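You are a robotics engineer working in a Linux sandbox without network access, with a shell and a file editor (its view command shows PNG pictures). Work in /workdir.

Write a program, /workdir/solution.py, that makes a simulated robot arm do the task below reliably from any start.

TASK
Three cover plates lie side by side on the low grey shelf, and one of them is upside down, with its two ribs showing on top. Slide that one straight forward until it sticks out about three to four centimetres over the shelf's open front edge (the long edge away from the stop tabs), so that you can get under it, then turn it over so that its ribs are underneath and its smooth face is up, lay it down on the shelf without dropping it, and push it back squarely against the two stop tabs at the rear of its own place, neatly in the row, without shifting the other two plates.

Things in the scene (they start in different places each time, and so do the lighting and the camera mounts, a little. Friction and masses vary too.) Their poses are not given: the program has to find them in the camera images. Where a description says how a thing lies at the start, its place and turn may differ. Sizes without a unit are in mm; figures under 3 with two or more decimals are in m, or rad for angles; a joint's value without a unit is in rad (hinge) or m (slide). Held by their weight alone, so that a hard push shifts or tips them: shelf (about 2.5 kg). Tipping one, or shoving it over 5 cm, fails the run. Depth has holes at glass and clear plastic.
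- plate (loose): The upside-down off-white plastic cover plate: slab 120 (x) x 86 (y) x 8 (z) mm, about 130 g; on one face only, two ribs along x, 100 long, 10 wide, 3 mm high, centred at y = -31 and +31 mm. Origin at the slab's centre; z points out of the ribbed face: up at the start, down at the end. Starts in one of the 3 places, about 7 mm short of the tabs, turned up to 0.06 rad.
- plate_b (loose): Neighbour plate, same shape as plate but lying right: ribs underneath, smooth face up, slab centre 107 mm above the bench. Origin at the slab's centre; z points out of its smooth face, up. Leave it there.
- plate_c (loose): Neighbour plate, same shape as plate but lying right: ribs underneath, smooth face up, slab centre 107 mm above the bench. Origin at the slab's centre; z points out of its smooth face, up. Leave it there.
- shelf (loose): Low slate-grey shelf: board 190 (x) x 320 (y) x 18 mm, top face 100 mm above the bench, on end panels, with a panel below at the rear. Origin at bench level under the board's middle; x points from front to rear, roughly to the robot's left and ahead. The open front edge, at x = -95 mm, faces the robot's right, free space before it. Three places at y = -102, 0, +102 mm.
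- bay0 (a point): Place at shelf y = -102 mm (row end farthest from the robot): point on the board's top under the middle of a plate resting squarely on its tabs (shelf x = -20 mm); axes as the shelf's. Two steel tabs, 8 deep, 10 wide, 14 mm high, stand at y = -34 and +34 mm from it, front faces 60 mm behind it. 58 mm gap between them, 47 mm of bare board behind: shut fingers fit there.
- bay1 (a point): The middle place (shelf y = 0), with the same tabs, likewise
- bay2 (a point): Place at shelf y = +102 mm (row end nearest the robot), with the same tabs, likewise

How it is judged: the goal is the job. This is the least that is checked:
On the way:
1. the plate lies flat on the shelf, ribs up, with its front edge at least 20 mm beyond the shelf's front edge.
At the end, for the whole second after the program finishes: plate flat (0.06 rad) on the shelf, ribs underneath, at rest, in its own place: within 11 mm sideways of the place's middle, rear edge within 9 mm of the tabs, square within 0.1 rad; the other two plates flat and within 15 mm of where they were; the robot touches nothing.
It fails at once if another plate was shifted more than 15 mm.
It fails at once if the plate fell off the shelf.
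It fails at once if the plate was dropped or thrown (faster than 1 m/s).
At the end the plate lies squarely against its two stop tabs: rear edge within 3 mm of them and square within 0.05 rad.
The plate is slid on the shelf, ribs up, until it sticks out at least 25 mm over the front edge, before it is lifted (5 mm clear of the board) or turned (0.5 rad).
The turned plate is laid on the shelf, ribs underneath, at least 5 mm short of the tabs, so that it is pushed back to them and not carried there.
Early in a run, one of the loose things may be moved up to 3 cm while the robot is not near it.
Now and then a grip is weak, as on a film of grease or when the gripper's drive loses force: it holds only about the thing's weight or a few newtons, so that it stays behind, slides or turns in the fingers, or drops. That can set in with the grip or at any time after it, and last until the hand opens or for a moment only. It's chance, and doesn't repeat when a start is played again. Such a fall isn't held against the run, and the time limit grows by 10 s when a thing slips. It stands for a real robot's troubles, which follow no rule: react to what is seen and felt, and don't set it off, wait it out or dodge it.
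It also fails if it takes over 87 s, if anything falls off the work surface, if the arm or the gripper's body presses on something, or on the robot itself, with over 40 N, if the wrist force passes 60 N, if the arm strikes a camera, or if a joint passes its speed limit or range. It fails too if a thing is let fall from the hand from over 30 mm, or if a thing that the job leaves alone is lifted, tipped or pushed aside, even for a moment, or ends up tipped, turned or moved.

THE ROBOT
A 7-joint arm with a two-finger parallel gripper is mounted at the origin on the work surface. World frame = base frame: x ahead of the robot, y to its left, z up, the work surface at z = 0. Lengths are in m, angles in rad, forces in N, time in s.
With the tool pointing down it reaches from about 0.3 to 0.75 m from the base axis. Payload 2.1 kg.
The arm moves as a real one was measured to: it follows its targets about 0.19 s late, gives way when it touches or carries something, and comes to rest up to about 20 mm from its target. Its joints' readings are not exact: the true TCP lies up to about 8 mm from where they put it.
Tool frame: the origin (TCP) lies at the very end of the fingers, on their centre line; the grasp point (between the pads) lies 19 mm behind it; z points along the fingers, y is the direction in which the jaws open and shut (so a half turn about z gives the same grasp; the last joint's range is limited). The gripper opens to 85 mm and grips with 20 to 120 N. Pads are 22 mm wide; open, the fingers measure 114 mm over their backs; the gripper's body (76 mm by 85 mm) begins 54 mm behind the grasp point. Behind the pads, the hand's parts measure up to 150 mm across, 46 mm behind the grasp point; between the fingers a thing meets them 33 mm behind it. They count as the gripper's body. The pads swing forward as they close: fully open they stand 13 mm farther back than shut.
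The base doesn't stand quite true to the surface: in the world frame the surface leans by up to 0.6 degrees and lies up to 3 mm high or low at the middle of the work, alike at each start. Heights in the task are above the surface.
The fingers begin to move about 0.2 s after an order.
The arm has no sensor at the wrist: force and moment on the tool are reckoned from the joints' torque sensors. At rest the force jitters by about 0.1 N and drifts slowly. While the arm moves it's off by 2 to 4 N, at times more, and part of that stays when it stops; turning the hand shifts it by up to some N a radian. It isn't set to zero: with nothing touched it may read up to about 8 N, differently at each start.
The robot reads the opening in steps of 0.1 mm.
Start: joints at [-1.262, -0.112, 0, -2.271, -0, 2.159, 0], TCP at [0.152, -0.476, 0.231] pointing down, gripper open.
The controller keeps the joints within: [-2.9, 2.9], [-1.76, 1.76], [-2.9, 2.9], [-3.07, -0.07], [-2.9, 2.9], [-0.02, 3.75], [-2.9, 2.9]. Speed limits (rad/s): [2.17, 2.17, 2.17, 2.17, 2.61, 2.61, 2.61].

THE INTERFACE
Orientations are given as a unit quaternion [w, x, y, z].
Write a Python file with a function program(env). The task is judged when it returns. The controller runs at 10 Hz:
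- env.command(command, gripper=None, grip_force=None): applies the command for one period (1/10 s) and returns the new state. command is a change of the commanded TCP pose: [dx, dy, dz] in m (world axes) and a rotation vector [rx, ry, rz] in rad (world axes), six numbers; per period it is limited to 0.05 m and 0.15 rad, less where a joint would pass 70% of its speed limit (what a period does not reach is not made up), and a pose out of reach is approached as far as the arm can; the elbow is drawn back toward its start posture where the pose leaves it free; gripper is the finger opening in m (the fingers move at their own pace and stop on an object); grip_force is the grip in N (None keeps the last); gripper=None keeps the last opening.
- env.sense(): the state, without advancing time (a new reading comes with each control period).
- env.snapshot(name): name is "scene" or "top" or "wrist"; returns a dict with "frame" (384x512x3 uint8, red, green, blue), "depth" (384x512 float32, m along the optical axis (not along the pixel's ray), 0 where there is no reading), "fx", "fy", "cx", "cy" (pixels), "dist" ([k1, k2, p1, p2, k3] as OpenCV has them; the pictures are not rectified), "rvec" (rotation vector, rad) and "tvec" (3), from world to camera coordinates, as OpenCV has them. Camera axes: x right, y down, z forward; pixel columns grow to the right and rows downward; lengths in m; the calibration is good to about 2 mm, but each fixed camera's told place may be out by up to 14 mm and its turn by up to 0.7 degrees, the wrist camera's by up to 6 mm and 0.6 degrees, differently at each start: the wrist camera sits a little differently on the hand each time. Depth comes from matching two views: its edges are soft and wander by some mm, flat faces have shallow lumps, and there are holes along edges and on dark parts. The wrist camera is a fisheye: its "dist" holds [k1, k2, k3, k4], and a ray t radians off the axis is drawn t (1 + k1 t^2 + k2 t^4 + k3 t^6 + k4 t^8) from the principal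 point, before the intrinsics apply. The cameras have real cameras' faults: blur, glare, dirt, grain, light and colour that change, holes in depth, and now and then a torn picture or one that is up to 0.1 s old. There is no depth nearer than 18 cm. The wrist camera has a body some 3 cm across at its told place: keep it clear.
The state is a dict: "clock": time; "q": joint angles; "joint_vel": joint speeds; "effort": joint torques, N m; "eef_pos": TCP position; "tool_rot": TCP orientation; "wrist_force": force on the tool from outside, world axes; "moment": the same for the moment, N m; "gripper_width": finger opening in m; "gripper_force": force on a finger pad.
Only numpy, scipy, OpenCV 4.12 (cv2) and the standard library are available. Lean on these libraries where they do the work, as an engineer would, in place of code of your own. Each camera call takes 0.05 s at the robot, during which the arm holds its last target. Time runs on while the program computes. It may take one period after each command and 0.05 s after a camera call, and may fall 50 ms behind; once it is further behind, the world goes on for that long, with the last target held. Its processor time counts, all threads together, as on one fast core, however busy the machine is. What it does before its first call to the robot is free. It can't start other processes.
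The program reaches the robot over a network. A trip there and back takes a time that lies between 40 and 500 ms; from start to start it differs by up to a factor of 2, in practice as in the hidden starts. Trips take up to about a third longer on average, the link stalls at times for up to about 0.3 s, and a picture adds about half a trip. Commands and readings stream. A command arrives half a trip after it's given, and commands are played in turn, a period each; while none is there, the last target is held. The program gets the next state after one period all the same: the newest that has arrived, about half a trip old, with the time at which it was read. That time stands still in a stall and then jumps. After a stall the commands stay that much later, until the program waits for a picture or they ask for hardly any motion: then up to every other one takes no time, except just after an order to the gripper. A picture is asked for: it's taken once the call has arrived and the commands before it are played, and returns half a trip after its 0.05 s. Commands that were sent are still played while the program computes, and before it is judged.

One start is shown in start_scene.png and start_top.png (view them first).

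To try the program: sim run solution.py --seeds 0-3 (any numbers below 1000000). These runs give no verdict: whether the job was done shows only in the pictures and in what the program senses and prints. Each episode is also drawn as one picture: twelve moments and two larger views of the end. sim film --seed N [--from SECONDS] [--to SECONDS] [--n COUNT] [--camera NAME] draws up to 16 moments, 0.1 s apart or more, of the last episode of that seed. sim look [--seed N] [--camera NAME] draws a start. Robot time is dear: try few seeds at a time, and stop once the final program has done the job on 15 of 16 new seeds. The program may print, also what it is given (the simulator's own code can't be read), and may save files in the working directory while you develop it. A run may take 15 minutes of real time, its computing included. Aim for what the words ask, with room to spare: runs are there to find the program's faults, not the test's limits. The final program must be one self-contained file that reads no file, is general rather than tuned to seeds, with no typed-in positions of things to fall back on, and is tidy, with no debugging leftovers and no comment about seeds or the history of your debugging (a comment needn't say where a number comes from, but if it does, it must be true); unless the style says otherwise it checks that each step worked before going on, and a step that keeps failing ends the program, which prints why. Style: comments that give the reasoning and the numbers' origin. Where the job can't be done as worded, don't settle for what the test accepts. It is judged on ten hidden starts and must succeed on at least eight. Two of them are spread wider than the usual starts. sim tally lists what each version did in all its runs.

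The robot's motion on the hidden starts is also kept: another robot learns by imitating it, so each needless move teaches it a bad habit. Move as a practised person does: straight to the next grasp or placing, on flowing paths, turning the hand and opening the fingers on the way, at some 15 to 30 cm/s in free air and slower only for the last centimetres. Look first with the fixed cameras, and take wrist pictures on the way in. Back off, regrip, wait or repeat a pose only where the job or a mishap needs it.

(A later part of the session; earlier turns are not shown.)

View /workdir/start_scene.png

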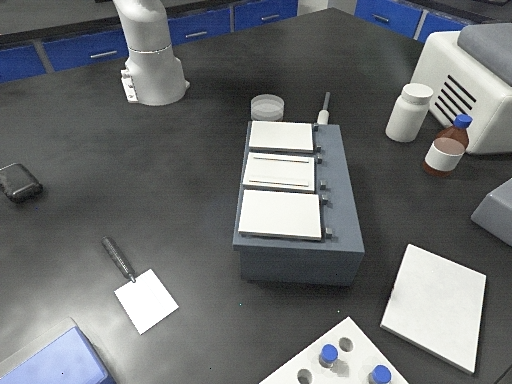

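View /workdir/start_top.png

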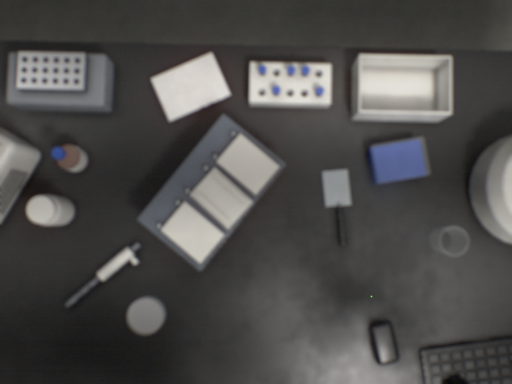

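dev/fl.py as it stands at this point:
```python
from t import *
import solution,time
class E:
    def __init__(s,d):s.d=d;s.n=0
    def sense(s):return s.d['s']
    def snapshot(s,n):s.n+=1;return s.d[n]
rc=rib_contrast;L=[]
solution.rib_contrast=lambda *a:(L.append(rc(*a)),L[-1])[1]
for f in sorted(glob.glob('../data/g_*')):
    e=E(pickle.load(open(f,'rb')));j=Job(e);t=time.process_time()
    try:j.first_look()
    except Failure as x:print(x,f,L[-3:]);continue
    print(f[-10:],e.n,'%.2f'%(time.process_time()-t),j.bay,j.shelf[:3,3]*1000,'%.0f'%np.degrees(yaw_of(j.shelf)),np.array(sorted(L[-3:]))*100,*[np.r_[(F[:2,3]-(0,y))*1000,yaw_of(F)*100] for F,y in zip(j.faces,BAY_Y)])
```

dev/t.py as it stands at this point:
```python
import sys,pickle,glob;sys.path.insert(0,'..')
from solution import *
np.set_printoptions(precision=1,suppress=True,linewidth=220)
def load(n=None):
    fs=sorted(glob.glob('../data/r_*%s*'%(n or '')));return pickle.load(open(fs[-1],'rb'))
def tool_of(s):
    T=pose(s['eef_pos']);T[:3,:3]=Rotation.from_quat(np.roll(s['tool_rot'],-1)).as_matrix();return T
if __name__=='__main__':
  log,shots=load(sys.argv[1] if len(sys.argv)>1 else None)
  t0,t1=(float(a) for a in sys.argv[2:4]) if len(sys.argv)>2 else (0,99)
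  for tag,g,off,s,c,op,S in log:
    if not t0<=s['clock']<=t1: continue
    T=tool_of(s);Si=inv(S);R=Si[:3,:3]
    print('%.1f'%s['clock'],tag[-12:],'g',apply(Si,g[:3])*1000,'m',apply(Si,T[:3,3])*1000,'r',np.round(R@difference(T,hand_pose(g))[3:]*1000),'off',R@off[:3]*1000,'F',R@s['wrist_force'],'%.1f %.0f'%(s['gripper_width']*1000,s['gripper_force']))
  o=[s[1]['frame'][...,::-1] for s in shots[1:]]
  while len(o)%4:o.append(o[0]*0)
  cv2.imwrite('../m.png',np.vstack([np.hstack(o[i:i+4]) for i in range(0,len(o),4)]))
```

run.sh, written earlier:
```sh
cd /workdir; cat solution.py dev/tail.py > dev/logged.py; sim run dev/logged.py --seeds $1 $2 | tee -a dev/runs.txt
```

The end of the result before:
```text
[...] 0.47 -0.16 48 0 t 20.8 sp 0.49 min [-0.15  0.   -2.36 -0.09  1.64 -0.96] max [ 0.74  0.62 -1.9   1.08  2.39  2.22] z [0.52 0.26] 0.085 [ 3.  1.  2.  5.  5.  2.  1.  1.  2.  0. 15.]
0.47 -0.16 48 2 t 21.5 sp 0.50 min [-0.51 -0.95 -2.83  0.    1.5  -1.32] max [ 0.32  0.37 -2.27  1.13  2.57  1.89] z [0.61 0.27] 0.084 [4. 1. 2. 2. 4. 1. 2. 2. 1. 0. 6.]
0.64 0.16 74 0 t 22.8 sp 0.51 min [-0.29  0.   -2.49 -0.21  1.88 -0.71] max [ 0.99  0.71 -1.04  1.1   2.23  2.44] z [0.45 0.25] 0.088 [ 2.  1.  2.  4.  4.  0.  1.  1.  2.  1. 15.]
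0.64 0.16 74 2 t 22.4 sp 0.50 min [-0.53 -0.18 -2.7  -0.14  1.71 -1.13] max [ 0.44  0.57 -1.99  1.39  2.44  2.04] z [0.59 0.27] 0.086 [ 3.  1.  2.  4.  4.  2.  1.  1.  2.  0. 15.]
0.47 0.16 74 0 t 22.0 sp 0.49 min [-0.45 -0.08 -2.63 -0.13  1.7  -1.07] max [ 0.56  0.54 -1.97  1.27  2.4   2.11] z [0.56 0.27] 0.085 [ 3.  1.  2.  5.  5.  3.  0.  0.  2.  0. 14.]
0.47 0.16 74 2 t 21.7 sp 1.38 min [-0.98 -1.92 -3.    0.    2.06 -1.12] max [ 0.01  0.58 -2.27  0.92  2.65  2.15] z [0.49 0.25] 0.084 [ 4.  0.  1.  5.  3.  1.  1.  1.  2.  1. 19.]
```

```bash
cd /workdir/dev; python3 fl.py | cut -c1-60 | awk '{print}' ; cat > mc.py <<'E'
import numpy as np
r=np.random.default_rng(0)
for w in (1,1.3,1.6):
    n=100000;x=.56+w*r.uniform(-.05,.05,n);y=w*r.uniform(-.14,.14,n);a=np.radians(60+w*r.uniform(-9,9,n));b=r.choice([-.102,0,.102],n)
    for wx in(-.377,-.416):
        X=x+wx*np.cos(a)-b*np.sin(a);Y=y+wx*np.sin(a)+b*np.cos(a);R=np.hypot(X,Y)
        print(w,wx,[round(float(np.mean(R>t)),3) for t in(.72,.74,.76,.78)],[round(float(np.mean(R<t)),3) for t in(.2,.22,.25,.28)])
E
python3 mc.py
```

```bash
cd /workdir; sh dev/run.sh 8,10
```

```text
406609.pkl 3 0.24 1 [ 572.4 -105.5   -7.8] 57 [ 1.5 27.1 28.
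406619.pkl 3 0.12 2 [587.4  66.   -6.6] 63 [ 0.1 20.  21.5] 
406745.pkl 3 0.12 0 [506.4   9.3  -7.2] 53 [ 1.8  3.3 27. ] 
407291.pkl 3 0.13 0 [528.7   7.6   6.8] 52 [ 1.8  2.  28. ] 
410499.pkl 3 0.14 2 [574.  -20.3   7.8] 61 [ 0.4 19.7 20.6] 
410542.pkl 3 0.12 1 [549.6 -17.7   0.7] 53 [ 2.4 27.5 27.6] 
136401.pkl 3 0.12 2 [597.2 115.7   2.9] 56 [ 0.4 13.4 15.4] 
136415.pkl 3 0.12 1 [539.6  26.8   1.5] 67 [ 1.4 28.9 29.7] 
136459.pkl 3 0.12 1 [541.  -74.7   3. ] 65 [ 1.3 27.8 28.5] 
136486.pkl 3 0.12 0 [553.5 -40.8  -8. ] 64 [ 2.9  3.7 19.1] 
140601.pkl 3 0.12 2 [559.5 -32.8  -5.6] 52 [ 0.3 25.9 27. ] 
140635.pkl 3 0.12 0 [531.1 -25.4  -1. ] 65 [ 1.2  2.2 28.9] 
140699.pkl 3 0.12 1 [575.   55.7 -11.7] 55 [ 1.7 13.1 14.6] 
140716.pkl 3 0.12 1 [611.7  53.9  -2.9] 56 [ 1.  28.1 28.2] 
144765.pkl 3 0.12 0 [518.8  45.2  -0.5] 69 [ 1.2  2.9 15.5] 
144786.pkl 3 0.12 0 [537.7 -69.4  -8.6] 58 [ 1.3  1.6 14.3] 
144792.pkl 3 0.12 0 [604.6 136.3  -2.4] 66 [1.3 1.4 9.2] [-2
144905.pkl 3 0.12 2 [550.4 -30.2 -12.9] 69 [ 0.5 12.4 14.1] 
149113.pkl 3 0.12 2 [518.9 -88.5   7.2] 53 [ 0.4 18.9 19.2] 
149161.pkl 3 0.12 2 [522.3 -83.4   0.9] 64 [ 0.1 15.6 18.9] 
149271.pkl 3 0.12 1 [578.7  28.8  -7.8] 58 [ 0.6 22.7 22.8] 
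149385.pkl 3 0.12 1 [582.2 -53.2  -0.7] 63 [ 0.9 26.1 26.7] 
153345.pkl 3 0.13 2 [556.7  10.1  -2.2] 54 [ 0.1 12.8 14.4] 
153397.pkl 3 0.12 1 [551.9 -53.7  -8.7] 62 [ 2.4 26.4 28. ] 
153482.pkl 3 0.12 0 [597.6  43.6  -8.8] 64 [ 0.5  0.7 18.7] 
153656.pkl 3 0.12 0 [ 553.3 -133.8  -14. ] 58 [ 0.4  1.  13.
157713.pkl 3 0.12 1 [584.1 -84.4  -4.7] 63 [ 1.  21.8 22.1] 
157720.pkl 3 0.12 0 [540.4  37.6  -5.6] 65 [0.2 2.  8.7] [-2
157783.pkl 3 0.12 0 [559.4  -4.  -11.9] 57 [0.1 0.2 0.5] [-2
157818.pkl 3 0.12 2 [564.9   5.8  -9.4] 62 [ 0.7 24.4 26.5] 
1 -0.377 [0.008, 0.002, 0.0, 0.0] [0.0, 0.0, 0.002, 0.012]
1 -0.416 [0.014, 0.006, 0.001, 0.0] [0.0, 0.0, 0.003, 0.012]
1.3 -0.377 [0.027, 0.014, 0.007, 0.003] [0.001, 0.003, 0.011, 0.027]
1.3 -0.416 [0.038, 0.023, 0.012, 0.006] [0.002, 0.004, 0.013, 0.029]
1.6 -0.377 [0.051, 0.035, 0.021, 0.012] [0.005, 0.01, 0.023, 0.043]
1.6 -0.416 [0.066, 0.047, 0.031, 0.02] [0.008, 0.013, 0.026, 0.047]
```

```text
seed 8: ran (29.12 s, 0.48 s of it while the program computed)
  peaks (forces smoothed over 0.04 s; joint_speed as a share of its limit): {'wrist_N': 8.54, 'joint_speed': 0.49}
  printed:
    0.5 first_look bay 0 S (553.5 -40.7 -8.1 1.123) P (-26.0 -101.1 108.0 -0.043) up [1. 1. 1.] 
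    4.1 look_from_above bay 0 S (548.4 -45.9 -1.1 1.128) P (-26.3 -102.0 108.0 -0.041) up [1. 1. 1.] [-1.   4.4 -0.7]
    6.3    feel True [  51.5 -104.3  103. ] w 0.0 f 2.6
    8.3 look_after_slide bay 0 S (546.7 -45.2 1.9 1.128) P (-71.0 -102.6 108.0 -0.013) up [0.97 1.  ] [-0.8  5.2  2.8]
    11.0 look_from_front bay 0 S (536.2 -41.5 -6.0 1.133) P (-70.8 -102.3 108.0 -0.011) up [1. 1. 1.] 
    15.1    grip None [ -97.9 -101.1  129.7] w 6.6 f 61.5
    19.2 look_from_fixed bay 0 S (536.2 -41.5 -6.0 1.133) P (-61.8 -94.2 137.0 -0.013) dn [0.96 1.   1.  ] 
    20.4    feel True [ -97.6 -108.7  130.9] w 6.6 f 61.6
    21.0    grip None [ -96.8 -111.9  132.8] w 45.8 f 0.4
    23.8 look_from_fixed bay 0 S (536.2 -41.5 -6.0 1.133) P (-70.7 -102.0 111.0 -0.020) dn [1. 1. 1.] 
    24.1 look_from_front bay 0 S (540.4 -41.2 -4.0 1.132) P (-70.7 -102.6 111.0 -0.025) dn [1.   1.   0.89] 
    26.6    feel True [ -74.8 -103.4  114.7] w 46.0 f 1.7
    27.7 look_from_fixed bay 0 S (540.4 -41.2 -4.0 1.132) P (-19.7 -100.5 111.0 -0.002) dn [1. 1. 1.] 
    The plate lies ribs down against its tabs.
    /workdir/data/r_220465_245.pkl
seed 10: ran (28.09 s, 0.51 s of it while the program computed)
  peaks (forces smoothed over 0.04 s; joint_speed as a share of its limit): {'wrist_N': 10.29, 'joint_speed': 0.49}
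  printed:
    0.5 first_look bay 0 S (531.2 -25.5 -0.9 1.130) P (-27.6 -103.9 108.0 0.000) up [1.   0.98 1.  ] 
    3.8 look_from_above bay 0 S (534.8 -46.3 -5.2 1.149) P (-27.9 -104.6 108.0 0.001) up [1. 1. 1.] [-3.2  4.4 -0.6]
    6.0    feel True [  47.3 -106.9  107.2] w -0.0 f 2.4
    8.4 look_after_slide bay 0 S (530.7 -44.6 2.0 1.149) P (-71.2 -105.8 108.0 0.001) up [0.82 1.  ] [-3.   6.3  7.6]
    11.1 look_from_front bay 0 S (519.4 -41.3 -6.2 1.152) P (-70.7 -104.7 108.0 -0.003) up [1.   1.   0.95] 
    14.7    grip None [ -97.6 -104.4  130.3] w 6.5 f 62.9
    18.5 look_from_fixed bay 0 S (519.4 -41.3 -6.2 1.152) P (-59.8 -94.1 137.7 -0.007) dn [0.89 1.   1.  ] 
    19.6    feel True [ -97.6 -107.7  131.3] w 6.5 f 63.0
    20.2    grip None [ -98.1 -110.7  132.3] w 45.9 f 0.2
    22.9 look_from_fixed bay 0 S (519.4 -41.3 -6.2 1.152) P (-70.3 -101.0 111.0 -0.005) dn [1.   0.98 1.  ] 
    23.1 look_from_front bay 0 S (523.5 -40.4 -3.1 1.157) P (-70.0 -100.6 111.0 -0.008) dn [1.   1.   0.98] 
    25.6    feel True [ -74.8 -104.   115.2] w 46.0 f 1.3
    26.7 look_from_fixed bay 0 S (523.5 -40.4 -3.1 1.157) P (-20.1 -99.9 111.0 0.004) dn [1.   0.98 1.  ] 
    The plate lies ribs down against its tabs.
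    /workdir/data/r_220465_11.pkl
seed 8 drawn, picture: /workdir/pics/film_49_8.png
seed 10 drawn, picture: /workdir/pics/film_49_10.png
2 run
```

```bash
cd /workdir; sim tally | tail -3; sim film --seed 10 --from 11.5 --to 24 --n 16 --camera scene; cd dev; python3 t.py 220465_11 10.8 27
```

```text
version 8, dev/logged.py: 6 runs, on seeds 9-14; peak wrist force 42 N, highest fall 0 mm, largest shift of a thing to be left alone 20 mm
version 9, dev/logged.py: 2 runs, on seeds 8,10; peak wrist force 10 N, highest fall 0 mm, largest shift of a thing to be left alone 0 mm
The program as it stands hasn't run.
picture: /workdir/pics/part_0_10.png
10.8 grasp.settle g [-166.2 -105.8  160. ] m [-168.9 -103.   155.3] r [ 6.  9. -1.] off [-2.1  0.6  1.5] F [ 3.3 -0.2  1.1] 46.0 0
10.9 grasp.settle g [-166.2 -105.8  160. ] m [-167.5 -104.7  156.6] r [2. 4. 0.] off [-2.6  0.9  0.8] F [2.7 0.2 1. ] 46.0 0
11.2 grasp g [-165.  -116.8  168.2] m [-162.3 -118.4  168.5] r [-6. -0.  6.] off [-2.7  0.9  0.4] F [2.5 0.5 0.7] 46.0 0
11.3 grasp g [-164.6 -116.6  167.1] m [-162.4 -118.4  168.6] r [-7.  2.  6.] off [-2.2  0.6  0.5] F [2.5 0.3 0.4] 46.0 0
11.4 grasp g [-163.  -115.8  162.4] m [-162.2 -118.5  169.4] r [-8.  8.  6.] off [-1.8  0.4  0.5] F [ 2.5 -0.1  0.9] 46.0 0
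11.5 grasp g [-159.7 -114.1  153.1] m [-161.5 -117.6  169.4] r [-6. 19.  5.] off [-1.4  0.2  0.7] F [ 2.7 -0.7  1.6] 46.0 0
11.6 grasp g [-155.2 -111.8  140.3] m [-160.3 -115.3  164.2] r [-3. 34.  4.] off [-1.   0.1  1. ] F [ 3.  -0.7  3.2] 46.0 0
11.7 grasp g [-150.3 -109.3  126.4] m [-158.  -112.7  155.2] r [-1. 49.  5.] off [-0.9  0.3  1.3] F [ 2.5 -1.1  2.5] 46.0 0
11.8 grasp g [-145.3 -107.1  113.8] m [-154.  -109.5  141.8] r [ 1. 53.  6.] off [-0.8  0.4  1.4] F [ 2.7 -0.1  2.1] 46.0 0
11.9 grasp g [-140.  -105.4  104.6] m [-149.1 -106.2  126.5] r [ 3. 47.  7.] off [-0.7  0.6  1.3] F [3.3 0.  0.9] 46.0 0
12.0 grasp g [-134.4 -104.6  100.1] m [-143.8 -103.5  112.3] r [ 5. 32.  7.] off [-0.7  0.8  1.5] F [ 4.  -1.   0.4] 46.0 0
12.1 grasp g [-128.5 -104.5   99. ] m [-138.3 -102.   101.8] r [ 6. 15.  6.] off [-0.7  1.1  1.4] F [ 3.9 -0.7  0.6] 46.0 0
12.2 grasp g [-122.5 -104.5   99. ] m [-132.8 -102.1   96.5] r [6. 3. 5.] off [-0.7  1.4  0.9] F [ 2.3 -1.   0.5] 46.0 0
12.3 grasp g [-116.5 -104.5   99. ] m [-126.9 -103.6   95.8] r [ 4. -2.  4.] off [-0.6  1.8  0.1] F [ 1.7 -1.  -0.1] 46.0 0
12.4 grasp g [-110.6 -104.5   99. ] m [-120.7 -105.8   97. ] r [-1. -5.  4.] off [-0.6  1.8 -0.4] F [ 1.8 -1.5  1.1] 46.0 0
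12.5 grasp g [-105.7 -104.5   99. ] m [-114.9 -107.5   98.2] r [-6. -6.  5.] off [-0.5  1.5 -0.6] F [ 2.4 -0.8  0.8] 46.0 0
12.6 grasp g [-102.4 -104.6   99. ] m [-108.2 -108.1   99.7] r [-10.  -5.   6.] off [-0.4  1.  -0.6] F [ 2.6 -1.1  0.4] 46.0 0
12.7 grasp g [-101.  -104.6   99. ] m [-104.4 -107.9  100.8] r [-10.  -4.   6.] off [-0.1  0.6 -0.4] F [ 2.9 -1.1  0.7] 46.0 0
12.8 grasp.settle g [-100.7 -104.6   99. ] m [-101.6 -107.   101.5] r [-10.  -2.   7.] off [ 0.1  0.1 -0.1] F [ 2.8 -1.2  1.1] 46.0 0
12.9 grasp.settle g [-100.7 -104.6   99. ] m [-100.8 -106.   101.5] r [-8.  0.  7.] off [ 0.3 -0.1  0.3] F [ 2.7 -1.5  1.5] 46.0 0
13.0 grasp g [-100.7 -104.6   99. ] m [-100.8 -105.7  101.4] r [-8.  1.  7.] off [ 0.3 -0.2  0.7] F [ 2.9 -1.6  1.4] 46.0 0
13.1 grasp g [-100.6 -104.6   99.5] m [-101.2 -104.9  100.5] r [-6.  4.  4.] off [ 0.3 -0.3  1. ] F [ 3.3 -1.3  1.6] 46.0 0
13.2 grasp g [-100.4 -104.6  101.5] m [-101.5 -104.6  100.1] r [-5. 11.  3.] off [ 0.2 -0.2  1. ] F [ 3.3 -1.4  1.9] 46.0 0
13.3 grasp g [-100.1 -104.6  105.5] m [-101.5 -104.4  100.2] r [-4. 25.  2.] off [ 0.1 -0.2  1.1] F [ 3.2 -1.2  1.6] 46.0 0
13.4 grasp g [ -99.5 -104.6  110.9] m [-101.2 -104.4  101.3] r [-5. 42.  1.] off [-0.  -0.1  1. ] F [ 3.7 -1.1  0.8] 46.0 0
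13.5 grasp g [ -98.9 -104.6  116.9] m [-101.2 -105.   103.2] r [-7. 60. -1.] off [-0.1 -0.1  1.1] F [ 4.1 -1.   0.9] 46.0 0
13.6 grasp g [ -98.4 -104.6  122.5] m [-100.5 -105.   106.9] r [-8. 69. -2.] off [-0.2 -0.2  1.1] F [ 3.5 -0.6  0.8] 46.0 0
13.7 grasp g [ -98.  -104.6  126.6] m [ -99.4 -104.6  111.8] r [-8. 66. -2.] off [-0.2 -0.3  1. ] F [ 3.7 -0.6  0.6] 46.0 0
13.8 grasp g [ -97.8 -104.6  128.9] m [ -98.7 -104.1  116.7] r [-5. 55. -4.] off [-0.2 -0.3  0.9] F [ 3.3 -1.   0.9] 46.0 0
13.9 grasp g [ -97.7 -104.6  129.6] m [ -98.4 -103.8  121.5] r [-2. 39. -6.] off [-0.1 -0.2  0.7] F [ 3.4 -1.5  0.5] 46.0 0
14.0 grasp.grip g [ -97.7 -104.6  129.6] m [ -98.4 -103.6  124.9] r [-0. 25. -7.] off [-0.2 -0.   0.6] F [ 3.6 -1.5  0.5] 46.0 0
14.1 grasp.grip g [ -97.7 -104.6  129.6] m [ -98.4 -103.5  126.9] r [ 1. 15. -7.] off [-0.2 -0.   0.6] F [ 3.7 -1.4  0.2] 46.0 0
14.2 grasp.grip g [ -97.7 -104.6  129.6] m [ -98.3 -103.7  127.9] r [ 1. 10. -7.] off [-0.2 -0.   0.6] F [ 3.9 -1.2 -0.3] 46.0 0
14.3 grasp.grip g [ -97.7 -104.6  129.6] m [ -98.3 -103.8  128.5] r [ 2.  6. -7.] off [-0.2 -0.   0.6] F [ 4.2 -0.4 -0. ] 46.0 0
14.4 grasp.grip g [ -97.7 -104.6  129.6] m [ -98.4 -104.   128.8] r [ 2.  4. -6.] off [-0.2 -0.   0.6] F [ 4.1 -0.5 -0.4] 35.2 0
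14.5 grasp.grip g [ -97.7 -104.6  129.6] m [ -98.3 -104.2  129. ] r [ 1.  3. -6.] off [-0.2 -0.   0.6] F [ 3.9 -0.4 -0.3] 18.9 0
14.6 grasp.grip g [ -97.7 -104.6  129.6] m [ -97.9 -104.3  129.6] r [ 1.  1. -5.] off [-0.2 -0.   0.6] F [4.1 0.2 0.5] 6.5 63
14.7 grasp.grip g [ -97.7 -104.6  129.6] m [ -97.6 -104.4  130.3] r [-1. -1. -4.] off [-0.2 -0.   0.6] F [ 4.2 -0.3 -0.4] 6.5 63
14.8 turn g [ -97.7 -104.6  129.6] m [ -97.2 -104.2  130.2] r [-1. -1. -3.] off [-0.2 -0.   0.6] F [ 4.3 -0.3 -0.4] 6.5 63
14.9 turn g [ -97.7 -104.6  130.1] m [ -96.9 -104.   130.2] r [-1.  0. -2.] off [-0.1  0.   0.7] F [ 4.2 -0.3 -0.6] 6.5 63
15.0 turn g [ -97.7 -104.6  132.1] m [ -97.  -103.8  130.2] r [-2.  7. -1.] off [0.1 0.1 0.8] F [ 4.4 -0.4 -0.7] 6.5 63
15.1 turn g [ -97.7 -104.6  136.2] m [ -97.2 -103.7  130.2] r [-15.  23.   3.] off [0.2 0.2 0.8] F [ 4.3 -0.4 -0.8] 6.5 63
15.2 turn g [ -97.7 -104.5  142.1] m [ -97.4 -103.8  130.6] r [-60.  42.  13.] off [0.2 0.4 0.8] F [ 4.5 -0.1 -1.1] 6.5 63
15.3 turn g [ -97.7 -104.4  148.4] m [ -97.5 -104.1  131.8] r [-137.   60.   30.] off [0.2 0.4 0.7] F [ 4.6 -0.4 -1.5] 6.5 63
15.4 turn g [ -97.7 -104.4  154. ] m [ -97.5 -103.8  134.9] r [-226.   69.   49.] off [0.2 0.4 0.4] F [ 4.3 -0.2 -2.4] 6.5 63
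15.5 turn g [ -97.7 -104.2  158.5] m [ -97.7 -103.7  140. ] r [-296.   67.   59.] off [ 0.2  0.5 -0.1] F [ 4.  -0.4 -1.2] 6.5 63
15.6 turn g [ -97.7 -104.1  161.8] m [ -98.1 -103.8  146.4] r [-330.   56.   59.] off [ 0.2  0.6 -0.5] F [ 4.3 -0.3 -1.4] 6.5 63
15.7 turn g [ -97.7 -104.   164.5] m [ -98.2 -104.1  151.3] r [-366.   50.   60.] off [ 0.1  0.6 -0.8] F [ 4.  -0.  -1.4] 6.5 63
15.8 turn g [ -97.7 -103.9  166.7] m [ -98.  -104.4  157. ] r [-355.   40.   54.] off [ 0.1  0.6 -1.1] F [ 3.5 -0.4 -1.6] 6.5 63
15.9 turn g [ -97.7 -103.8  168.6] m [ -97.2 -104.7  160.6] r [-358.   36.   52.] off [ 0.   0.6 -1.1] F [ 2.9 -0.1 -0.3] 6.5 63
16.0 turn g [ -97.7 -103.7  170.2] m [ -96.6 -104.8  163.5] r [-369.   32.   52.] off [ 0.1  0.5 -1.1] F [ 3.6  0.6 -0.3] 6.5 63
16.1 turn g [ -97.7 -103.6  171.4] m [ -96.6 -104.7  166.4] r [-367.   26.   50.] off [ 0.3  0.3 -1.2] F [ 4.   1.  -0.2] 6.5 63
16.2 turn g [ -97.7 -103.5  172.3] m [ -97.3 -104.4  168.8] r [-365.   20.   47.] off [ 0.5  0.3 -1.2] F [4.2 0.4 0.5] 6.5 63
16.3 turn g [ -97.7 -103.4  172.9] m [ -98.2 -104.1  170.7] r [-364.   14.   45.] off [ 0.5  0.2 -1.1] F [ 5.  -0.7  0.1] 6.5 63
16.4 turn g [ -97.7 -103.3  173.2] m [ -98.9 -103.7  171.9] r [-362.    9.   44.] off [ 0.3  0.2 -1. ] F [ 5.4 -0.3  0.8] 6.5 63
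16.5 turn g [ -97.7 -103.2  173.2] m [ -99.2 -103.5  172.8] r [-359.    5.   43.] off [ 0.1  0.2 -0.9] F [5.2 0.5 1.2] 6.5 63
16.6 turn g [ -97.7 -103.1  172.8] m [ -99.2 -103.3  173.2] r [-367.    1.   45.] off [-0.2  0.2 -0.8] F [ 4.7 -0.3  1.5] 6.5 63
16.7 turn g [ -97.7 -103.   172.2] m [ -99.1 -103.1  173.2] r [-355.   -3.   45.] off [-0.3  0.3 -0.8] F [4.7 0.4 2.8] 6.5 63
16.8 turn g [ -97.7 -102.9  171.3] m [ -98.9 -102.9  172.9] r [-352.   -7.   46.] off [-0.5  0.3 -0.8] F [ 4.3 -0.1  3.3] 6.5 63
16.9 turn g [ -97.7 -102.8  170. ] m [ -98.5 -102.5  172.1] r [-350.  -11.   48.] off [-0.6  0.4 -0.8] F [ 4.9 -0.4  4.2] 6.5 63
17.0 turn g [ -97.7 -102.7  168.5] m [ -98.1 -102.1  171. ] r [-347.  -15.   50.] off [-0.6  0.5 -0.9] F [ 4.5 -0.   4. ] 6.5 63
17.1 turn g [ -97.7 -102.6  166.5] m [ -97.8 -101.9  169.5] r [-344.  -20.   51.] off [-0.6  0.6 -1.1] F [ 3.5 -0.3  4.2] 6.5 63
17.2 turn g [ -97.7 -102.5  164.2] m [ -97.6 -101.7  167.8] r [-343.  -24.   54.] off [-0.6  0.7 -1.3] F [ 4.1 -0.4  4.6] 6.5 63
17.3 turn g [ -97.7 -102.4  161.5] m [ -97.3 -101.3  166.2] r [-341.  -30.   58.] off [-0.6  0.9 -1.5] F [ 4.2 -0.9  4.3] 6.5 63
17.4 turn g [ -97.7 -102.3  158.1] m [ -97.1 -100.9  164.9] r [-340.  -37.   62.] off [-0.5  1.1 -1.7] F [ 3.9 -1.9  4.1] 6.5 63
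17.5 turn g [ -97.7 -102.2  153.6] m [ -97.1 -100.8  163.5] r [-339.  -48.   67.] off [-0.4  1.3 -1.8] F [ 4.2 -0.9  4.4] 6.5 63
17.6 turn g [ -97.7 -102.1  148.3] m [ -97.3 -101.2  161.4] r [-328.  -59.   69.] off [-0.3  1.5 -1.7] F [ 4.6 -1.7  3.9] 6.5 63
17.7 turn g [ -97.7 -102.   144. ] m [ -97.4 -102.2  158.5] r [-287.  -63.   63.] off [-0.3  1.5 -1.5] F [ 4.1 -2.   4.6] 6.5 63
17.8 turn g [ -97.7 -102.   141.6] m [ -97.5 -103.6  154.8] r [-211.  -58.   47.] off [-0.3  1.5 -1.2] F [ 5.4 -2.3  4.1] 6.5 63
17.9 turn g [ -97.7 -102.   141. ] m [ -97.2 -105.3  150.7] r [-119.  -46.   25.] off [-0.3  1.2 -0.9] F [ 3.4 -2.   4.3] 6.5 63
18.0 turn.settle g [ -97.7 -102.   141. ] m [ -96.6 -106.6  147.4] r [-45. -34.   6.] off [-0.2  0.7 -0.5] F [ 4.  -2.2  4.4] 6.5 63
18.1 turn.settle g [ -97.7 -102.   141. ] m [ -96.2 -105.8  144.3] r [ -2. -22.   1.] off [-0.1 -0.1  0.1] F [ 4.2 -2.1  4. ] 6.5 63
18.2 turn.settle g [ -97.7 -102.   141. ] m [ -96.7 -104.3  142. ] r [ 18. -12.   2.] off [ 0.2 -0.5  0.4] F [ 4.2 -2.9  3.8] 6.5 63
18.7 ay_down.feel g [ -97.7 -102.   141. ] m [ -97.6 -102.1  140.5] r [27.  1.  1.] off [ 0.3 -0.7  0.3] F [ 4.2 -3.   3.8] 6.5 63
18.8 ay_down.feel g [ -97.7 -102.4  140.7] m [ -97.7 -102.   140.5] r [27.  0.  0.] off [ 0.3 -0.7  0.2] F [ 4.4 -2.9  3.9] 6.5 63
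18.9 ay_down.feel g [ -97.7 -103.9  139.5] m [ -98.1 -102.5  140.1] r [27. -2. -4.] off [ 0.3 -0.7  0.1] F [ 4.3 -1.8  3.3] 6.5 63
19.0 ay_down.feel g [ -97.7 -106.3  137.4] m [ -98.3 -103.7  139.7] r [25. -7. -9.] off [ 0.2 -0.8  0. ] F [ 3.9 -2.3  3.8] 6.5 63
19.1 ay_down.feel g [ -97.7 -108.6  134.9] m [ -98.2 -103.9  137.6] r [22. -5. -7.] off [ 0.1 -0.9  0. ] F [ 4.3 -1.9  3.7] 6.5 63
19.2 ay_down.feel g [ -97.7 -109.9  132.7] m [ -98.  -104.5  135.8] r [17. -3. -3.] off [ 0.  -0.6  0. ] F [ 4.1 -1.9  4.3] 6.5 63
19.3 ay_down.feel g [ -97.7 -110.1  130.8] m [ -97.7 -105.7  133.8] r [13. -0.  1.] off [ 0.  -0.2  0. ] F [ 4.6 -1.6  4.7] 6.5 63
19.4 ay_down.feel g [ -97.7 -110.1  129. ] m [ -97.6 -106.8  132.2] r [10. -2.  2.] off [0.  0.2 0. ] F [ 4.4 -1.6  4.2] 6.5 63
19.5 ay_down.feel g [ -97.7 -110.1  127.2] m [ -97.6 -107.3  131.5] r [ 9. -7.  2.] off [0.1 0.5 0. ] F [ 4.2 -1.6  5.6] 6.5 63
19.6 ay_down.feel g [ -97.7 -110.1  125.4] m [ -97.6 -107.7  131.3] r [  8. -13.   3.] off [0.1 0.8 0. ] F [ 3.9 -1.1  6.1] 6.5 63
19.7 let_go.grip g [ -97.7 -110.1  131.3] m [ -97.3 -108.   131.1] r [  6. -18.   4.] off [0.1 1.  0. ] F [ 3.4 -1.5  6.9] 6.5 63
19.8 let_go.grip g [ -97.7 -110.1  131.3] m [ -96.7 -108.5  131. ] r [  4. -15.   5.] off [0.1 1.  0. ] F [ 3.1 -0.8  7.7] 6.5 63
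19.9 let_go.grip g [ -97.7 -110.1  131.3] m [ -96.  -109.2  132. ] r [  1. -15.   5.] off [0.1 1.  0. ] F [ 4.  -1.   4.8] 7.1 42
20.0 let_go.grip g [ -97.7 -110.1  131.3] m [ -96.7 -110.1  132.1] r [ -3. -10.   4.] off [0.1 1.  0. ] F [ 4.  -1.2  4.1] 21.1 0
20.1 let_go.grip g [ -97.7 -110.1  131.3] m [ -97.5 -110.6  132.2] r [-3. -8.  2.] off [0.1 1.  0. ] F [ 4.7 -1.3  4.2] 34.7 0
20.2 let_go.grip g [ -97.7 -110.1  131.3] m [ -98.1 -110.7  132.3] r [-1. -7.  1.] off [0.1 1.  0. ] F [ 4.6 -1.6  4.4] 45.9 0
20.3 let_go g [ -97.7 -110.1  131.3] m [ -98.2 -110.7  132.4] r [-1. -6.  1.] off [0.1 1.  0. ] F [ 4.8 -1.5  4.6] 46.0 0
20.4 let_go g [ -97.7 -110.1  130.8] m [ -98.2 -110.7  132.4] r [-0. -7.  1.] off [-0.   0.9  0.2] F [ 4.8 -1.4  4.4] 46.0 0
20.5 let_go g [ -97.9 -110.1  128.8] m [ -98.3 -110.7  132.2] r [ -1. -11.   1.] off [-0.1  0.8  0.4] F [ 4.6 -1.8  4.8] 46.0 0
20.6 let_go g [ -98.3 -110.1  124.8] m [ -98.3 -110.6  130.9] r [ -2. -18.   1.] off [-0.2  0.7  0.5] F [ 4.2 -1.4  5.4] 46.0 0
20.7 let_go g [ -98.9 -110.1  119.3] m [ -98.6 -110.4  127.6] r [ -3. -21.   2.] off [-0.2  0.7  0.4] F [ 4.2 -1.9  5.2] 46.0 0
20.8 let_go g [ -99.5 -110.1  113.4] m [ -98.9 -110.   124.5] r [ -3. -28.   3.] off [-0.3  0.7  0.5] F [ 4.3 -2.1  5.1] 46.0 0
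20.9 let_go g [-101.2 -110.1  107.9] m [ -99.7 -109.3  119.2] r [ -3. -27.   2.] off [-0.4  0.7  0.4] F [ 4.  -2.4  5.1] 46.0 0
21.0 let_go g [-106.3 -110.2  103.8] m [-101.  -108.9  114.4] r [ -2. -24.   1.] off [-0.4  0.8  0.6] F [ 4.4 -2.6  5.5] 46.0 0
21.1 let_go g [-115.9 -110.3  101.7] m [-102.7 -108.8  110.2] r [  0. -19.   0.] off [-0.5  1.   0.9] F [ 4.9 -2.3  5.5] 46.0 0
21.2 let_go g [-127.3 -110.3  101.2] m [-106.2 -108.2  106.5] r [ 17. -10.  -4.] off [-0.6  1.1  0.9] F [ 5.2 -2.7  5.1] 46.0 0
21.3 let_go g [-136.3 -110.1  101.6] m [-113.6 -109.   103.9] r [ 61.   2. -22.] off [-0.5  1.4  0.9] F [ 5.9 -2.9  4. ] 46.0 0
21.4 let_go g [-140.9 -109.6  102.5] m [-126.3 -109.9  103. ] r [119.  12. -48.] off [-0.3  1.5  0.9] F [ 5.7 -3.   3.3] 46.0 0
21.5 let_go g [-142.4 -109.   103.5] m [-135.9 -110.   103.4] r [178.  15. -74.] off [-0.6  1.4  1. ] F [ 5.5 -2.8  3.8] 46.0 0
21.6 let_go g [-143.1 -108.3  104.6] m [-143.2 -109.8  103.9] r [204.  14. -86.] off [-0.6  1.4  1.1] F [ 5.  -2.   5.1] 46.0 0
21.7 let_go g [-143.7 -107.6  105.7] m [-145.  -109.3  104.4] r [228.  13. -95.] off [-1.3  1.3  1.3] F [ 4.9 -2.8  4.6] 46.0 0
21.8 let_go g [-144.3 -107.   106.8] m [-144.6 -108.5  105.4] r [234.  11. -92.] off [-2.   1.3  1.4] F [ 4.8 -2.2  3.8] 46.0 0
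21.9 let_go g [-145.  -106.3  108. ] m [-143.9 -107.9  106.6] r [235.   9. -89.] off [-2.1  1.2  1.4] F [ 4.8 -2.2  3.6] 46.0 0
22.0 let_go g [-145.6 -105.6  109.1] m [-143.6 -107.2  107.6] r [246.   9. -90.] off [-2.   1.2  1.5] F [ 4.2 -1.8  3. ] 46.0 0
22.1 let_go g [-146.2 -104.9  110.2] m [-143.7 -106.4  108.6] r [246.  10. -88.] off [-1.8  1.2  1.7] F [ 4.5 -2.2  4.5] 46.0 0
22.2 let_go g [-146.9 -104.2  111.3] m [-144.3 -105.6  109.8] r [233.  10. -82.] off [-1.6  1.2  1.8] F [ 5.  -2.   3.6] 46.0 0
22.3 let_go g [-147.5 -103.6  112.4] m [-145.2 -104.9  110.8] r [233.  10. -82.] off [-1.4  1.2  1.8] F [ 5.1 -0.6  4. ] 46.0 0
22.4 let_go g [-148.1 -102.9  113.5] m [-146.3 -104.2  111.8] r [229.  10. -81.] off [-1.2  1.2  1.9] F [ 5.7 -1.   3.6] 46.0 0
22.5 let_go g [-148.6 -102.4  114.3] m [-147.1 -103.7  112.7] r [221.  10. -78.] off [-1.2  1.2  1.9] F [ 5.3 -0.9  3.7] 46.0 0
22.6 let_go g [-148.9 -102.1  114.8] m [-148.1 -102.9  113.9] r [148.   6. -54.] off [-1.2  1.2  2. ] F [ 5.2 -0.6  3.7] 46.0 0
22.7 let_go g [-149. -102.  115.] m [-148.9 -102.5  114.8] r [ 80.   3. -31.] off [-1.2  1.2  2. ] F [5.5 0.  2.9] 46.0 0
23.3 sh_home.feel g [-151.9  -97.9  111.8] m [-151.3  -98.5  112.8] r [-4. -1. -3.] off [-1.3  1.2  2.1] F [4.4 1.1 2.8] 46.0 0
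23.4 sh_home.feel g [-151.4  -97.9  111.9] m [-151.3  -98.5  112.8] r [-5. -1. -3.] off [-1.2  1.1  2.3] F [4.5 1.1 2.9] 46.0 0
23.4 sh_home.feel g [-149.5  -98.3  112.2] m [-151.3  -98.5  112.8] r [-5. -1. -3.] off [-1.1  1.   2.4] F [4.5 1.1 3. ] 46.0 0
23.5 sh_home.feel g [-145.6  -99.1  112.7] m [-151.2  -98.5  112.9] r [-5. -2. -4.] off [-1.1  0.9  2.6] F [4.3 1.  2.9] 46.0 0
23.7 sh_home.feel g [-140.2 -100.   113.5] m [-149.7  -98.8  113.3] r [-6. -2. -3.] off [-1.1  0.8  2.7] F [4.  1.1 3.1] 46.0 0
23.8 sh_home.feel g [-134.4 -101.   114.2] m [-146.2  -99.5  113.5] r [-8. -1. -1.] off [-1.3  0.8  2.8] F [3.7 0.7 3. ] 46.0 0
23.9 sh_home.feel g [-128.5 -101.8  114.7] m [-140.2 -100.8  113.9] r [-9. -3.  0.] off [-1.3  0.7  2.9] F [3.5 0.8 3.5] 46.0 0
24.0 sh_home.feel g [-122.5 -102.2  114.9] m [-133.2 -102.1  114. ] r [-10.  -4.   2.] off [-1.1  0.6  2.9] F [4.1 0.8 3.9] 46.0 0
24.1 sh_home.feel g [-116.5 -102.5  115. ] m [-125.7 -103.2  113.9] r [-9. -5.  3.] off [-1.2  0.5  2.8] F [2.6 0.8 3.8] 46.0 0
24.2 sh_home.feel g [-110.5 -102.7  115. ] m [-120.  -103.9  113.8] r [-8. -5.  4.] off [-0.9  0.3  2.7] F [3.1 0.7 3.4] 46.0 0
24.3 sh_home.feel g [-104.5 -103.   115. ] m [-114.3 -104.2  113.9] r [-7. -4.  3.] off [-0.8  0.1  2.6] F [ 3.5 -0.1  3.9] 46.0 0
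24.4 sh_home.feel g [ -98.5 -103.2  115. ] m [-108.9 -104.3  113.9] r [-5. -3.  3.] off [-0.7 -0.1  2.4] F [ 3.1 -0.1  3.9] 46.0 0
24.4 sh_home.feel g [ -92.6 -103.4  115. ] m [-103.9 -104.3  114. ] r [-4. -3.  2.] off [-0.6 -0.3  2.3] F [ 3.4 -0.   4.2] 46.0 0
24.6 sh_home.feel g [ -87.1 -103.6  115. ] m [ -97.6 -104.4  114.2] r [-2. -2.  1.] off [-0.8 -0.4  2.2] F [3.4 0.1 3.7] 46.0 0
24.7 sh_home.feel g [ -82.8 -103.7  115. ] m [ -91.7 -104.4  114.4] r [-0. -2.  0.] off [-0.8 -0.5  2.2] F [3.7 0.1 4.2] 46.0 0
24.8 sh_home.feel g [ -80.  -103.8  115. ] m [ -86.2 -104.3  114.5] r [ 1. -1.  0.] off [-0.8 -0.6  2.1] F [4.  0.4 4.5] 46.0 0
24.9 sh_home.feel g [ -78.4 -103.8  115. ] m [ -81.9 -104.1  114.5] r [2. 0. 1.] off [-0.8 -0.7  2.1] F [4.1 0.4 4.3] 46.0 0
25.0 sh_home.feel g [ -77.1 -103.8  115. ] m [ -79.3 -103.8  114.6] r [3. 2. 1.] off [-0.8 -0.7  2. ] F [3.8 0.1 4.3] 46.0 0
25.1 sh_home.feel g [ -75.9 -103.8  115. ] m [ -78.  -103.5  114.6] r [4. 3. 1.] off [-0.8 -0.7  2. ] F [4.  0.1 4.4] 46.0 0
25.2 sh_home.feel g [ -74.6 -103.8  115. ] m [ -77.3 -103.4  114.8] r [3. 2. 0.] off [-0.8 -0.6  1.9] F [3.6 0.3 3.9] 46.0 0
25.3 sh_home.feel g [ -73.3 -103.8  115. ] m [ -76.2 -103.5  115.1] r [ 2. -0. -1.] off [-0.8 -0.5  1.9] F [3.2 0.1 3.7] 46.0 0
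25.4 sh_home.feel g [ -72.1 -103.8  115. ] m [ -74.8 -103.6  115.2] r [ 2. -2. -2.] off [-0.8 -0.5  1.9] F [0.3 1.1 4.7] 46.0 2
25.5 sh_home.feel g [ -70.8 -103.8  115. ] m [ -74.9 -103.9  115.3] r [ 1. -3. -3.] off [-0.8 -0.5  2. ] F [2.3 0.9 3.7] 46.0 1
25.6 sh_home.feel g [ -69.6 -103.8  115. ] m [ -74.8 -104.   115.2] r [ 2. -3. -4.] off [-0.8 -0.5  2. ] F [1.2 1.4 4.5] 46.0 1
25.7 push_home g [ -74.8 -103.8  115. ] m [ -74.7 -104.2  115.2] r [ 2. -3. -4.] off [-0.8 -0.6  2.1] F [0.5 1.8 4.9] 46.0 2
25.8 push_home g [ -76.1 -103.8  115. ] m [ -74.6 -104.3  115.2] r [ 3. -1. -5.] off [-0.7 -0.7  2.1] F [0.7 1.4 4.5] 46.0 2
25.9 push_home g [ -81.1 -103.8  115. ] m [ -75.2 -104.3  115. ] r [ 3.  1. -5.] off [-0.7 -0.7  2.1] F [4.3 0.3 4.1] 46.0 0
26.0 push_home g [ -91.1 -103.8  115. ] m [ -76.9 -104.2  114.3] r [ 4.  2. -5.] off [-0.7 -0.8  2.1] F [5.6 0.4 3.8] 46.0 0
26.1 push_home g [-103.6 -103.8  115. ] m [ -82.1 -103.9  114.6] r [ 5.  0. -5.] off [-0.7 -0.8  2. ] F [6.5 0.6 3.6] 46.0 0
26.2 push_home g [-113.6 -103.8  115. ] m [ -92.1 -103.9  114.6] r [ 6.  0. -6.] off [-0.7 -0.8  1.9] F [ 5.8 -0.5  3.3] 46.0 0
26.3 push_home g [-118.7 -103.8  115. ] m [-103.9 -103.9  114.7] r [ 3.  3. -6.] off [-0.9 -0.8  1.9] F [ 5.1 -0.4  3.5] 46.0 0
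26.3 push_home g [-120.  -103.8  115. ] m [-104.9 -103.9  114.8] r [ 3.  4. -6.] off [-0.7 -0.8  1.9] F [ 5.  -0.5  3.2] 46.0 0
```

View /workdir/pics/part_0_10.png

View /workdir/m.png

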